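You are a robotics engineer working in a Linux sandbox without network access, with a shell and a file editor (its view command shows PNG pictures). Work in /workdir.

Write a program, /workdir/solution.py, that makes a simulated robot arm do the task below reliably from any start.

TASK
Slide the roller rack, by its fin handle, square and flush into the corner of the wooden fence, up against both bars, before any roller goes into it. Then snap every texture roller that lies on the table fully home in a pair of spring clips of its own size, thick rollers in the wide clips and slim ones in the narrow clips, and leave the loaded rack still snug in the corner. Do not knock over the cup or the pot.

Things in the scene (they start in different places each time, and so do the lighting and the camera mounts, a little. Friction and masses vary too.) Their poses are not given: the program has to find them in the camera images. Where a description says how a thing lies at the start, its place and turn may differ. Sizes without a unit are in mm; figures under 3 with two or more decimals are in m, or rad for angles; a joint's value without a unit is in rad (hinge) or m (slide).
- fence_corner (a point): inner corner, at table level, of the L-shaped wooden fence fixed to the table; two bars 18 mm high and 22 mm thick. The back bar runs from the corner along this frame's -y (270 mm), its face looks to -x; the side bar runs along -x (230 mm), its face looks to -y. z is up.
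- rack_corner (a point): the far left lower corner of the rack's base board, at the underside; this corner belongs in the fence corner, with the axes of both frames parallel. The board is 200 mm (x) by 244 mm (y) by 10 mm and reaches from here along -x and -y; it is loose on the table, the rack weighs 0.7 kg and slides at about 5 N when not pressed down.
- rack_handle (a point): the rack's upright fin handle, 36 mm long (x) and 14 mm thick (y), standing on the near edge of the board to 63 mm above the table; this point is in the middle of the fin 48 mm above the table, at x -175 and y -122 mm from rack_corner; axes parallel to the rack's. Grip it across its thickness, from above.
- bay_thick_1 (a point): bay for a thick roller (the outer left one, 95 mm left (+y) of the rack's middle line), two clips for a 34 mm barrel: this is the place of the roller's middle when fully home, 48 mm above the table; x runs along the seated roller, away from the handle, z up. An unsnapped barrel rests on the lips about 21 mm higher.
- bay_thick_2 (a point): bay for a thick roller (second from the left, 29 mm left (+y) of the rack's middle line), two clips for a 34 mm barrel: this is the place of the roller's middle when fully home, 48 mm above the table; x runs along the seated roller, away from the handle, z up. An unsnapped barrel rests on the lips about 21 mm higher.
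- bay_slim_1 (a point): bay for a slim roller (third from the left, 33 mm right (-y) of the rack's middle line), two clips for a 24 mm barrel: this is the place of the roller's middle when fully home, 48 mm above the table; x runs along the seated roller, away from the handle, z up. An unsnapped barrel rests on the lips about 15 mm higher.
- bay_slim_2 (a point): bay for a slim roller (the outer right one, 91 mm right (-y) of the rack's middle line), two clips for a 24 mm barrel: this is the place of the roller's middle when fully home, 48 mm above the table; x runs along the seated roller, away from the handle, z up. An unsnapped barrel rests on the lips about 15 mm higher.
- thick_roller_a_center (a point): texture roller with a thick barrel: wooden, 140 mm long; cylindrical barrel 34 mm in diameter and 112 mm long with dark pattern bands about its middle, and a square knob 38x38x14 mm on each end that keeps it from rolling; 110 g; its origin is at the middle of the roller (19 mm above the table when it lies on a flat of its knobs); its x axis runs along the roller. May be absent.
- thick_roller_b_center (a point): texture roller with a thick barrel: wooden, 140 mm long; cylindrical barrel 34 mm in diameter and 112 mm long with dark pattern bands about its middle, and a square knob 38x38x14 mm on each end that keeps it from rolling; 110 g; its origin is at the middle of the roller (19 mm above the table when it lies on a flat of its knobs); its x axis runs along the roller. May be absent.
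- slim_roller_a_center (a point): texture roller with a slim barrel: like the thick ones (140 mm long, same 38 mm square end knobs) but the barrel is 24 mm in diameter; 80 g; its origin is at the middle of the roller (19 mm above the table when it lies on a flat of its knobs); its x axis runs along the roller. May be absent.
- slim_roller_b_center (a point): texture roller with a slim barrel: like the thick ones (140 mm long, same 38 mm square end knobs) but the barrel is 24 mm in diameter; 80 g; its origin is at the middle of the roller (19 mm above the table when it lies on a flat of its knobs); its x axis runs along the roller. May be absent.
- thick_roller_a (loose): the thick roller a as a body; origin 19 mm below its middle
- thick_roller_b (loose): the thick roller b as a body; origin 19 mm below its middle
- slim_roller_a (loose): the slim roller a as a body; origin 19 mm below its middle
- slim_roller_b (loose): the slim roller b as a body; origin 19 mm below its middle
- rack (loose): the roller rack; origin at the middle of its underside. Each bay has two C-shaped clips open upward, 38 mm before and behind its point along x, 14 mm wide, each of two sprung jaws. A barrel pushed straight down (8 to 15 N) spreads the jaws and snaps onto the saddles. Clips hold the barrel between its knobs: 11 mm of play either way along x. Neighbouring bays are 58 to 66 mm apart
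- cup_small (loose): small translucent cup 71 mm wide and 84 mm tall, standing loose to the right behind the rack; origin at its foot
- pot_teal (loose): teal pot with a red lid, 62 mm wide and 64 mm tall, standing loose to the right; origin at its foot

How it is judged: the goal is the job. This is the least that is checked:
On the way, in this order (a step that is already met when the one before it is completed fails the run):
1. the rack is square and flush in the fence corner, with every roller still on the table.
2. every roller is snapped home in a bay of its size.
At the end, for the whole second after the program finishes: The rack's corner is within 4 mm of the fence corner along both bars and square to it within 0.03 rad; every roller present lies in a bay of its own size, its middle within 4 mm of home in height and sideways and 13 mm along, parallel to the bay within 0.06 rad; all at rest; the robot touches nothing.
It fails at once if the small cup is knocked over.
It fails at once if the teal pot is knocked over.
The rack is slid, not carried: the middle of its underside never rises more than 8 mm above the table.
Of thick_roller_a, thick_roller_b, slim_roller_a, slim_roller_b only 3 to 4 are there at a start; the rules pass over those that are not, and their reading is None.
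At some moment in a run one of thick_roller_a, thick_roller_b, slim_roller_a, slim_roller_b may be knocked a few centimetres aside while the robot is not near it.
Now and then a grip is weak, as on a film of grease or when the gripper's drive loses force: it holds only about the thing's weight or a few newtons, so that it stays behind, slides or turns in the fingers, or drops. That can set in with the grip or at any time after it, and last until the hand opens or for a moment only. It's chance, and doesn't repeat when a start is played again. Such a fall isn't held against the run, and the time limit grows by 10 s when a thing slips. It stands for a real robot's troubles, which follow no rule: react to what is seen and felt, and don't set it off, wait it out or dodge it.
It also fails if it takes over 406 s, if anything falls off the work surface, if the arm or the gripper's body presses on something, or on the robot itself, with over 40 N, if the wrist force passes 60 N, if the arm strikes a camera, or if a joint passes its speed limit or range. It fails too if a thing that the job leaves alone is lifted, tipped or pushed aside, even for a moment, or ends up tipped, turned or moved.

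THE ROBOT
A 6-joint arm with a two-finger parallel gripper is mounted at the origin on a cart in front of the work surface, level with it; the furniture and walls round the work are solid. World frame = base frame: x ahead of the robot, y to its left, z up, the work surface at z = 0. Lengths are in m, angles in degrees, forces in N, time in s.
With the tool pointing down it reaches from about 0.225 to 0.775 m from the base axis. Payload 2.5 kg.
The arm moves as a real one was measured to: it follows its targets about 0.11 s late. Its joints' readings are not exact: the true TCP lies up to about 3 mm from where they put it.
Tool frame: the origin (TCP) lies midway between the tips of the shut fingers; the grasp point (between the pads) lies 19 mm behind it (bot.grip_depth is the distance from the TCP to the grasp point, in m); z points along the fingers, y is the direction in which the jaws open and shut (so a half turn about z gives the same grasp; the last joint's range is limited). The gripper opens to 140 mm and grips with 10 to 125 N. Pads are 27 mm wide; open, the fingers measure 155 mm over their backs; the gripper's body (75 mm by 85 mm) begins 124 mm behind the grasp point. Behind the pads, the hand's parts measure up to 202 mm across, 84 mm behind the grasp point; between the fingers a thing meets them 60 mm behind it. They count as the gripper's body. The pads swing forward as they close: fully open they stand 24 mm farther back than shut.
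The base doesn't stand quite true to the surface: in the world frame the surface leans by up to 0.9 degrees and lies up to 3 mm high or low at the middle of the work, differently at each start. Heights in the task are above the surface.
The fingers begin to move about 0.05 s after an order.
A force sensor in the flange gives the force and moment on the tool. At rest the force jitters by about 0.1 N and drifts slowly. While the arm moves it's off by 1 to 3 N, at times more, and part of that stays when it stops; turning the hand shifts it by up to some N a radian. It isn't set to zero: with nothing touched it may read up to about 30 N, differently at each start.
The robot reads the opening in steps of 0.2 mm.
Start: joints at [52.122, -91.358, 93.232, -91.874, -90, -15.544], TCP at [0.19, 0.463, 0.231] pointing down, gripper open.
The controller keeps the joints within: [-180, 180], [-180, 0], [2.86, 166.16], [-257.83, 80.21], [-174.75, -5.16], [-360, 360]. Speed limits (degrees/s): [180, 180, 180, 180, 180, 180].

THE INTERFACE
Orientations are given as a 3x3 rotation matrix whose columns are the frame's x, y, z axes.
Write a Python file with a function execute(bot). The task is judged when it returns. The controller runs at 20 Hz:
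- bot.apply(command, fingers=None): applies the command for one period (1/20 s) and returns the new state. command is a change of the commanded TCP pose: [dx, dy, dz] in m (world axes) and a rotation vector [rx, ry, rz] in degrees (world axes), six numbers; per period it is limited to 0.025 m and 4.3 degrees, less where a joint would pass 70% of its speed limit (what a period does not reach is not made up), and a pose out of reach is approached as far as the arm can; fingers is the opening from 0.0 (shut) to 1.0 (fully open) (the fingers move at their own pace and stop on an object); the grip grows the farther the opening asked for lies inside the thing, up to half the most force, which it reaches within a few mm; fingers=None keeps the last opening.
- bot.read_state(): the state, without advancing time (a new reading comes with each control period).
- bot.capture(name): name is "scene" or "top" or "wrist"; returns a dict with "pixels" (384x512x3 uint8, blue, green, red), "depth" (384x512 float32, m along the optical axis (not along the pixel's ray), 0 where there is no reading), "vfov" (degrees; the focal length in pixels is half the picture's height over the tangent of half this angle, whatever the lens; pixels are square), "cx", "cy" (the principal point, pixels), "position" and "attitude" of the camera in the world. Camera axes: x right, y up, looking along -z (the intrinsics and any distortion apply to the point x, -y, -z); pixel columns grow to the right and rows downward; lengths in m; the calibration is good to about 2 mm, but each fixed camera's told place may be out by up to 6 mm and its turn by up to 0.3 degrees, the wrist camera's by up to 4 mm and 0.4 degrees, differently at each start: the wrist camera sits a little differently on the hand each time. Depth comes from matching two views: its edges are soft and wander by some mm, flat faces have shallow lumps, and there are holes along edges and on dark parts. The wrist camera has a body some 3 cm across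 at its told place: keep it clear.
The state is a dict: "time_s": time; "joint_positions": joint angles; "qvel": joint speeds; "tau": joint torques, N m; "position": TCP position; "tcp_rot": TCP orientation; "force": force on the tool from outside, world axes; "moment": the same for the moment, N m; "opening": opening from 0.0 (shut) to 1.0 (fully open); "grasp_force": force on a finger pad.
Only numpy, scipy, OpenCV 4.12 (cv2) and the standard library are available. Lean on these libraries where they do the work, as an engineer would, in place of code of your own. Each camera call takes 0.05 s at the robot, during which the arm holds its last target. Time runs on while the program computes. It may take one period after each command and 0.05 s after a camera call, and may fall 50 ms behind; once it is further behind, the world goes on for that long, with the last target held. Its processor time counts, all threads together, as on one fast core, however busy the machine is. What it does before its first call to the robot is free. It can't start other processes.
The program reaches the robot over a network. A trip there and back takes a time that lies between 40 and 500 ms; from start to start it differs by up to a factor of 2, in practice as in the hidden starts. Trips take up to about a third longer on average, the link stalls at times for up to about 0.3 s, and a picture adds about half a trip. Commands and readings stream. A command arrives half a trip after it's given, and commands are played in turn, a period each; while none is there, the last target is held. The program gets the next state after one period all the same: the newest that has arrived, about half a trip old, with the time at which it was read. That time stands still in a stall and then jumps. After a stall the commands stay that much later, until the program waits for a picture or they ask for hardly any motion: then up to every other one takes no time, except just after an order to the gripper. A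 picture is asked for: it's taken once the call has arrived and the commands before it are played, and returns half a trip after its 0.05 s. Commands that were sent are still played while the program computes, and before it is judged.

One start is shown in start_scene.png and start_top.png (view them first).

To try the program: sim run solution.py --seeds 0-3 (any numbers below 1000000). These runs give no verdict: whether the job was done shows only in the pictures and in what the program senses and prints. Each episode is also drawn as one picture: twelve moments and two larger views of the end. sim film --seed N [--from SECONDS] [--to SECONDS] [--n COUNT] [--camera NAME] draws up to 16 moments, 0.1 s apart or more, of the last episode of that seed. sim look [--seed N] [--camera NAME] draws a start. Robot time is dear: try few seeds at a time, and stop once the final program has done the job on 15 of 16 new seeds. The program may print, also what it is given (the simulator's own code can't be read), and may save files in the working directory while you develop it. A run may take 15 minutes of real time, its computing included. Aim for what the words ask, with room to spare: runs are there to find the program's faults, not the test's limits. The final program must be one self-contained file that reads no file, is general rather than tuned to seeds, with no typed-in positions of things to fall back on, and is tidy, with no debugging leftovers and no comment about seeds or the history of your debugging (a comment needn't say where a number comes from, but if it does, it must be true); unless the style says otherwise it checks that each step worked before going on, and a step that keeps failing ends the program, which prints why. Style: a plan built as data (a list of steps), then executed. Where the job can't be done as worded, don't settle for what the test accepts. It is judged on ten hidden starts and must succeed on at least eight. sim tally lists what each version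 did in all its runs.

View /workdir/start_scene.png

View /workdir/start_top.png

```bash
cd /workdir; ls -la; sim --help; sim run --help; sim look --help; sim film --help; nproc; python3 -V
```

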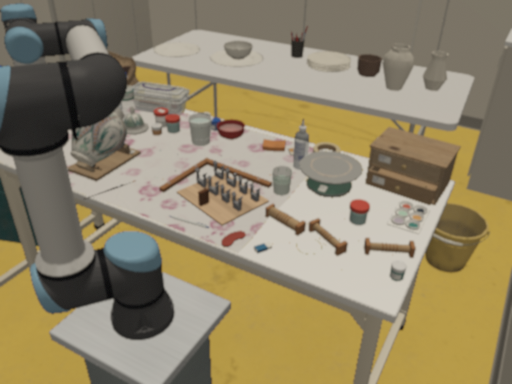

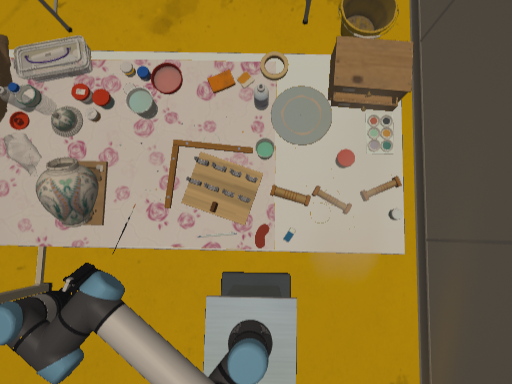

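```text
total 440
drwxr-xr-x  3 agent agent   4096 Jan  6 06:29 .
drwxr-xr-x 23 root  root    4096 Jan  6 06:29 ..
drwxr-xr-x  2 agent agent   4096 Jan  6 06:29 pics
-rw-r--r--  1 agent agent 219089 Jan  1  1970 start_scene.png
-rw-r--r--  1 agent agent 214657 Jan  1  1970 start_top.png
usage: sim [-h] {run,look,film,tally} ...

positional arguments:
  {run,look,film,tally}

options:
  -h, --help            show this help message and exit
usage: sim run [-h] [--seeds SEEDS] [--film] program

positional arguments:
  program

options:
  -h, --help     show this help message and exit
  --seeds SEEDS
  --film
usage: sim look [-h] [--seed SEED] [--camera CAMERA]

options:
  -h, --help       show this help message and exit
  --seed SEED
  --camera CAMERA
usage: sim film [-h] [--seed SEED] [--from START] [--to STOP] [--n N]
                [--camera CAMERA]

options:
  -h, --help       show this help message and exit
  --seed SEED
  --from START
  --to STOP
  --n N
  --camera CAMERA
4
Python 3.13.15
```

```bash
cd /workdir; for s in 1 2 3 4 5 6; do sim look --seed $s --camera top; done; sim look --seed 1 --camera wrist; ls pics; python3 -c "import matplotlib; print('mpl')"; python3 -c "import cv2,scipy,numpy;print(cv2.__version__,scipy.__version__,numpy.__version__)"
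```

```text
picture: /workdir/pics/look_1.png
picture: /workdir/pics/look_2.png
picture: /workdir/pics/look_3.png
picture: /workdir/pics/look_4.png
picture: /workdir/pics/look_5.png
picture: /workdir/pics/look_6.png
picture: /workdir/pics/look_7.png
look_1.png
look_2.png
look_3.png
look_4.png
look_5.png
look_6.png
look_7.png
4.12.0 1.16.1 2.3.5
Traceback (most recent call last):
  File "<string>", line 1, in <module>
    import matplotlib; print('mpl')
    ^^^^^^^^^^^^^^^^^
ModuleNotFoundError: No module named 'matplotlib'
```

```bash
cd /workdir; python3 -c "
import cv2,numpy as np
ims=[cv2.imread(f'pics/look_{i}.png') for i in range(1,8)]
print([i.shape for i in ims])
ims=[cv2.resize(i,(768,576)) for i in ims]
cv2.imwrite('m.png',np.vstack([np.hstack(ims[0:2]),np.hstack(ims[2:4]),np.hstack(ims[4:6])]))"
```

View /workdir/m.png

View /workdir/pics/look_7.png

```text
[(384, 512, 3), (384, 512, 3), (384, 512, 3), (384, 512, 3), (384, 512, 3), (384, 512, 3), (384, 512, 3)]
```

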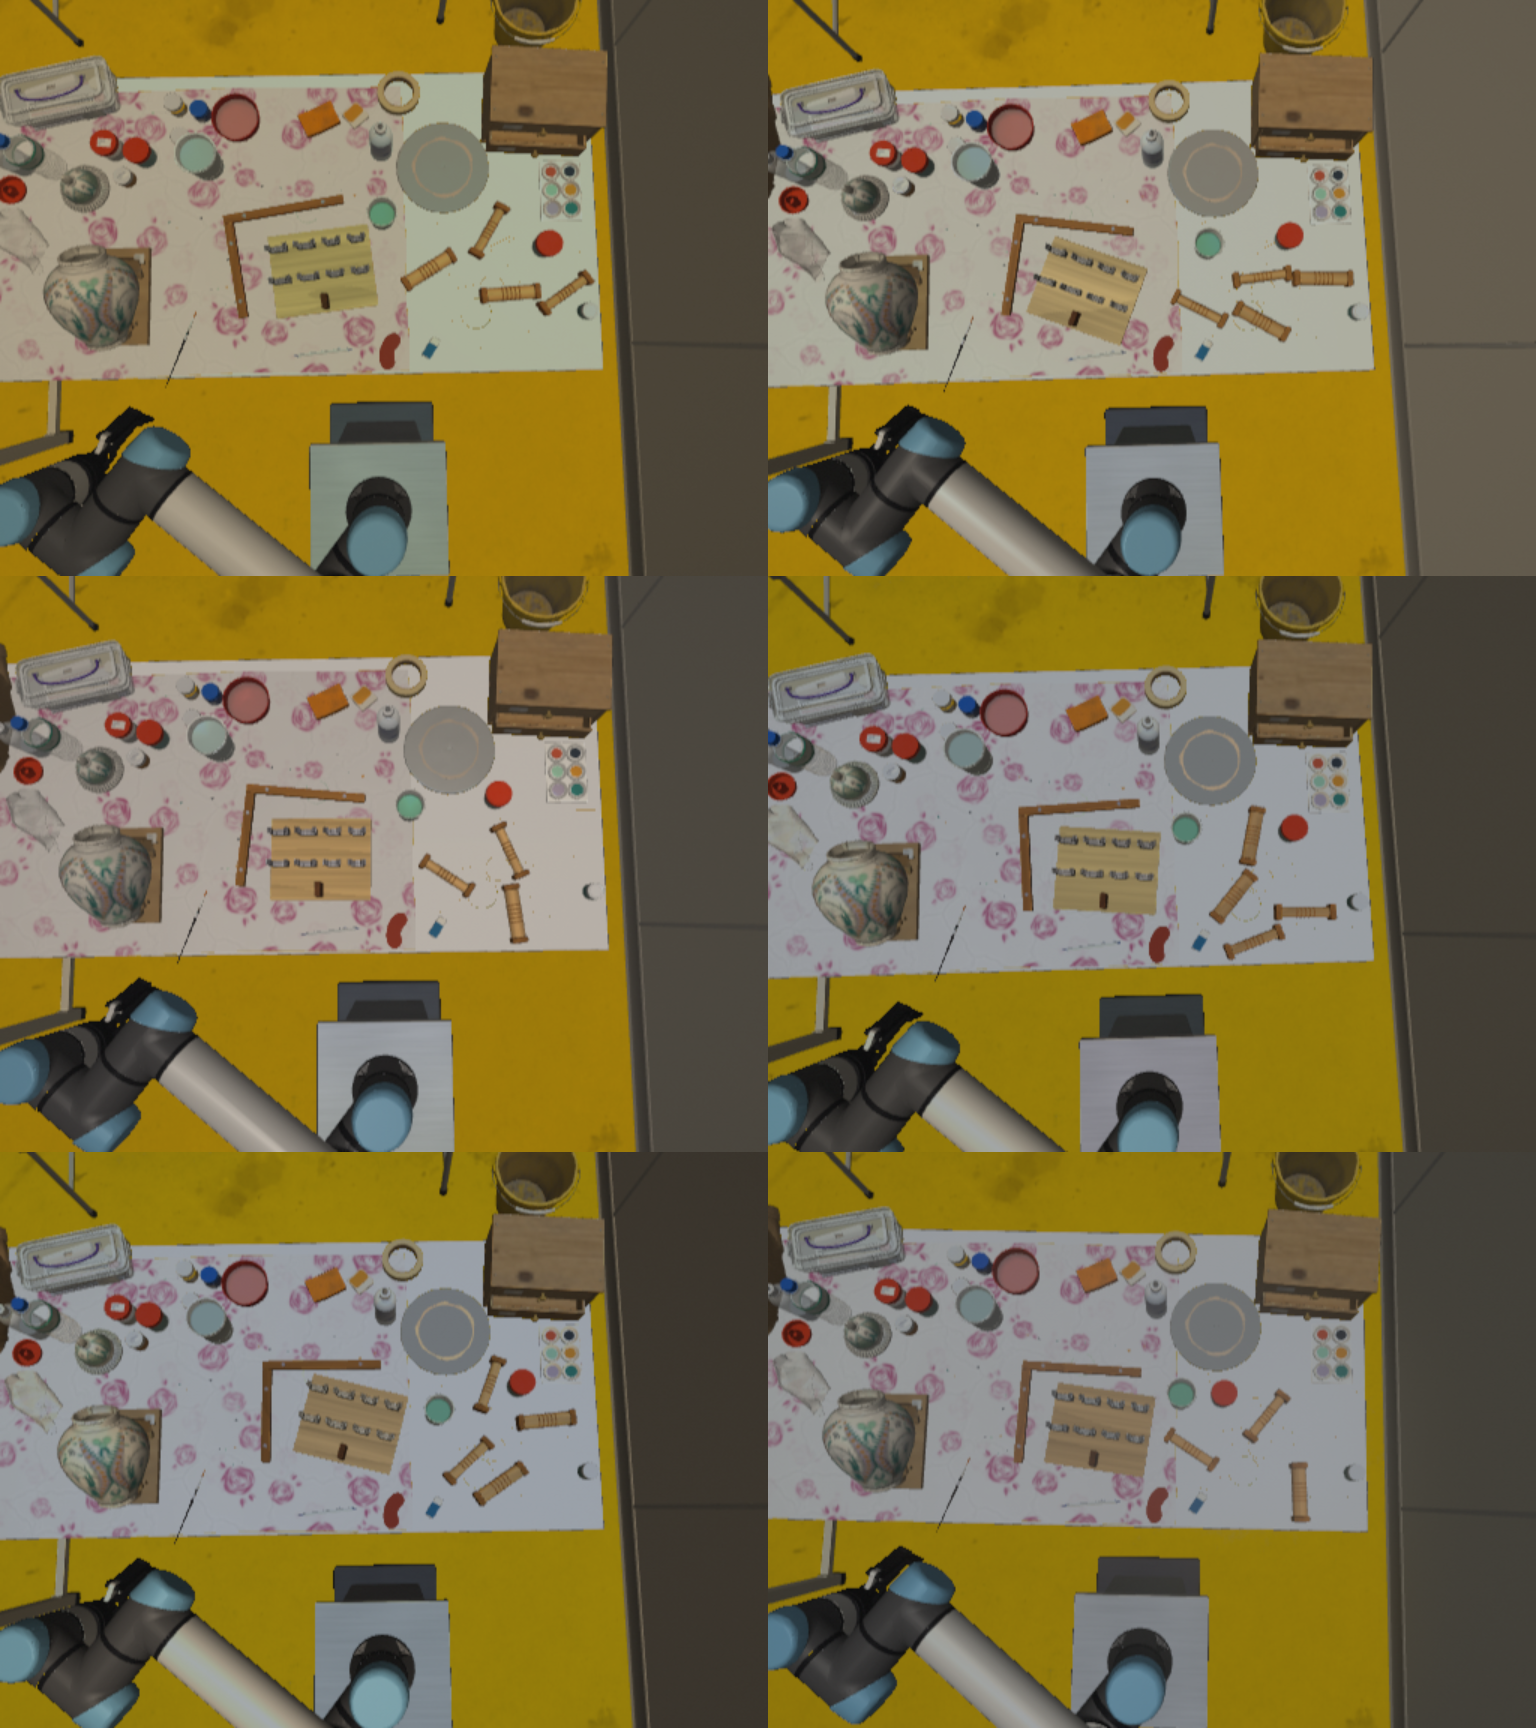

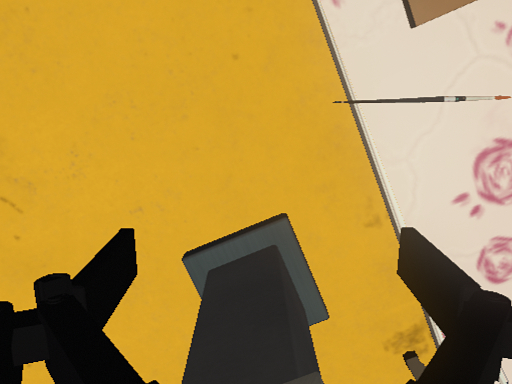

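```bash
cd /workdir; mkdir -p data; cat > probe0.py <<'E'
import numpy as np, pickle
def execute(bot):
    np.set_printoptions(precision=4,suppress=True)
    s=bot.read_state(); print(s, bot.grip_depth, [a for a in dir(bot) if not a.startswith('_')])
    D={}
    for n in ['top','scene','wrist']:
        c=bot.capture(n); D[n]=c
        print(n,{k:v for k,v in c.items() if k not in('pixels','depth')})
    R=np.array(s['tcp_rot']);p=np.array(s['position'])
    print('cam in tool',R.T@(D['wrist']['position']-p),R.T@D['wrist']['attitude'])
    pickle.dump(D,open('data/p0.pkl','wb'))
E
sim run probe0.py --seeds 1
```

```text
seed 1: ran (2.71 s)
  peaks (forces smoothed over 0.04 s; joint_speed as a share of its limit): {'wrist_N': 0.04, 'joint_speed': 0.0}
  printed:
    {'time_s': 0.0, 'joint_positions': array([ 52.1217, -91.3581,  93.2317, -91.8738, -90.0002, -15.5441]), 'qvel': array([-0.0287,  0.014 , -0.1045,  0.0641, -0.0036,  0.038 ]), 'tau': array([ -0.3148, -22.1739, -23.6979,  -2.6877,   0.0216,   0.037 ]), 'position': array([0.19  , 0.4625, 0.2312]), 'tcp_rot': array([[ 0.38 ,  0.925,  0.   ],
           [ 0.925, -0.38 ,  0.   ],
           [ 0.   ,  0.   , -1.   ]]), 'force': array([ 1.2363, -9.2193, -4.0086]), 'moment': array([-0.0929,  0.0402, -0.1112]), 'grasp_force': 0.0, 'opening': 0.9995571428571428} 0.0188 ['PlanningError', 'apply', 'capture', 'grip_depth', 'read_state']
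    top {'vfov': 53.55253603888992, 'cx': 261.47400785770344, 'cy': 188.0167479194597, 'position': array([ 0.413 , -0.025 ,  1.3632]), 'attitude': array([[-0.0192,  0.9966, -0.0805],
           [-0.9998, -0.0186,  0.0074],
           [ 0.0059,  0.0806,  0.9967]])}
    scene {'vfov': 42.15784349007868, 'cx': 262.7275408123249, 'cy': 191.9065146190299, 'position': array([-0.5925, -0.6455,  0.9193]), 'attitude': array([[ 0.4712,  0.4887, -0.7342],
           [-0.882 ,  0.2523, -0.3981],
           [-0.0094,  0.8352,  0.5499]])}
    wrist {'vfov': 51.226103972358445, 'cx': 255.02699194341457, 'cy': 189.62404528205653, 'position': array([0.2126, 0.5405, 0.4549]), 'attitude': array([[ 0.9251,  0.3677,  0.0944],
           [-0.3796,  0.8965,  0.2284],
           [-0.0007, -0.2472,  0.969 ]])}
    cam in tool [ 0.0808 -0.0087 -0.2237] [[ 0.0004  0.969   0.2472]
     [ 1.     -0.0006  0.0006]
     [ 0.0007  0.2472 -0.969 ]]
1 run
```

```bash
cd /workdir; cat > viz.py <<'E'
import numpy as np, cv2, pickle
def cloud(c):
    d=c['depth'];h,w=d.shape;f=h/2/np.tan(np.radians(c['vfov'])/2)
    u,v=np.meshgrid(np.arange(w),np.arange(h))
    P=np.stack([(u-c['cx'])/f*d,-(v-c['cy'])/f*d,-d],-1)
    return P@np.array(c['attitude']).T+c['position'],d>0
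def zimg(c,lo=-0.01,hi=0.09):
    P,ok=cloud(c); z=np.clip((P[...,2]-lo)/(hi-lo),0,1)
    im=cv2.applyColorMap((z*255).astype(np.uint8),cv2.COLORMAP_TURBO); im[~ok]=0
    return im
E
python3 -c "
from viz import *
D=pickle.load(open('data/p0.pkl','rb'))
c=D['top']
a=np.vstack([c['pixels'][30:260,:430],zimg(c)[30:260,:430],zimg(c,0,0.3)[30:260,:430]])
cv2.imwrite('m.png',cv2.resize(a,None,fx=2.6,fy=2.6,interpolation=cv2.INTER_NEAREST))
P,ok=cloud(c)
for n,(u,v) in dict(vase=(65,195),plate=(295,112),bottle=(253,88),cup=(254,142),pot=(366,162),box=(365,65),jar=(392,207)).items(): print(n,P[v,u])
"
```

View /workdir/m.png

```text
vase [0.4961993  0.56282786 0.20716298]
plate [ 0.7763357  -0.1548288   0.08160883]
bottle [ 0.83600911 -0.01279012  0.15936835]
cup [ 0.68097704 -0.01180439  0.04950276]
pot [ 0.60136107 -0.39744227  0.06268716]
box [ 0.91176543 -0.38332104  0.14706719]
jar [ 0.44486589 -0.48605394  0.04576448]
```

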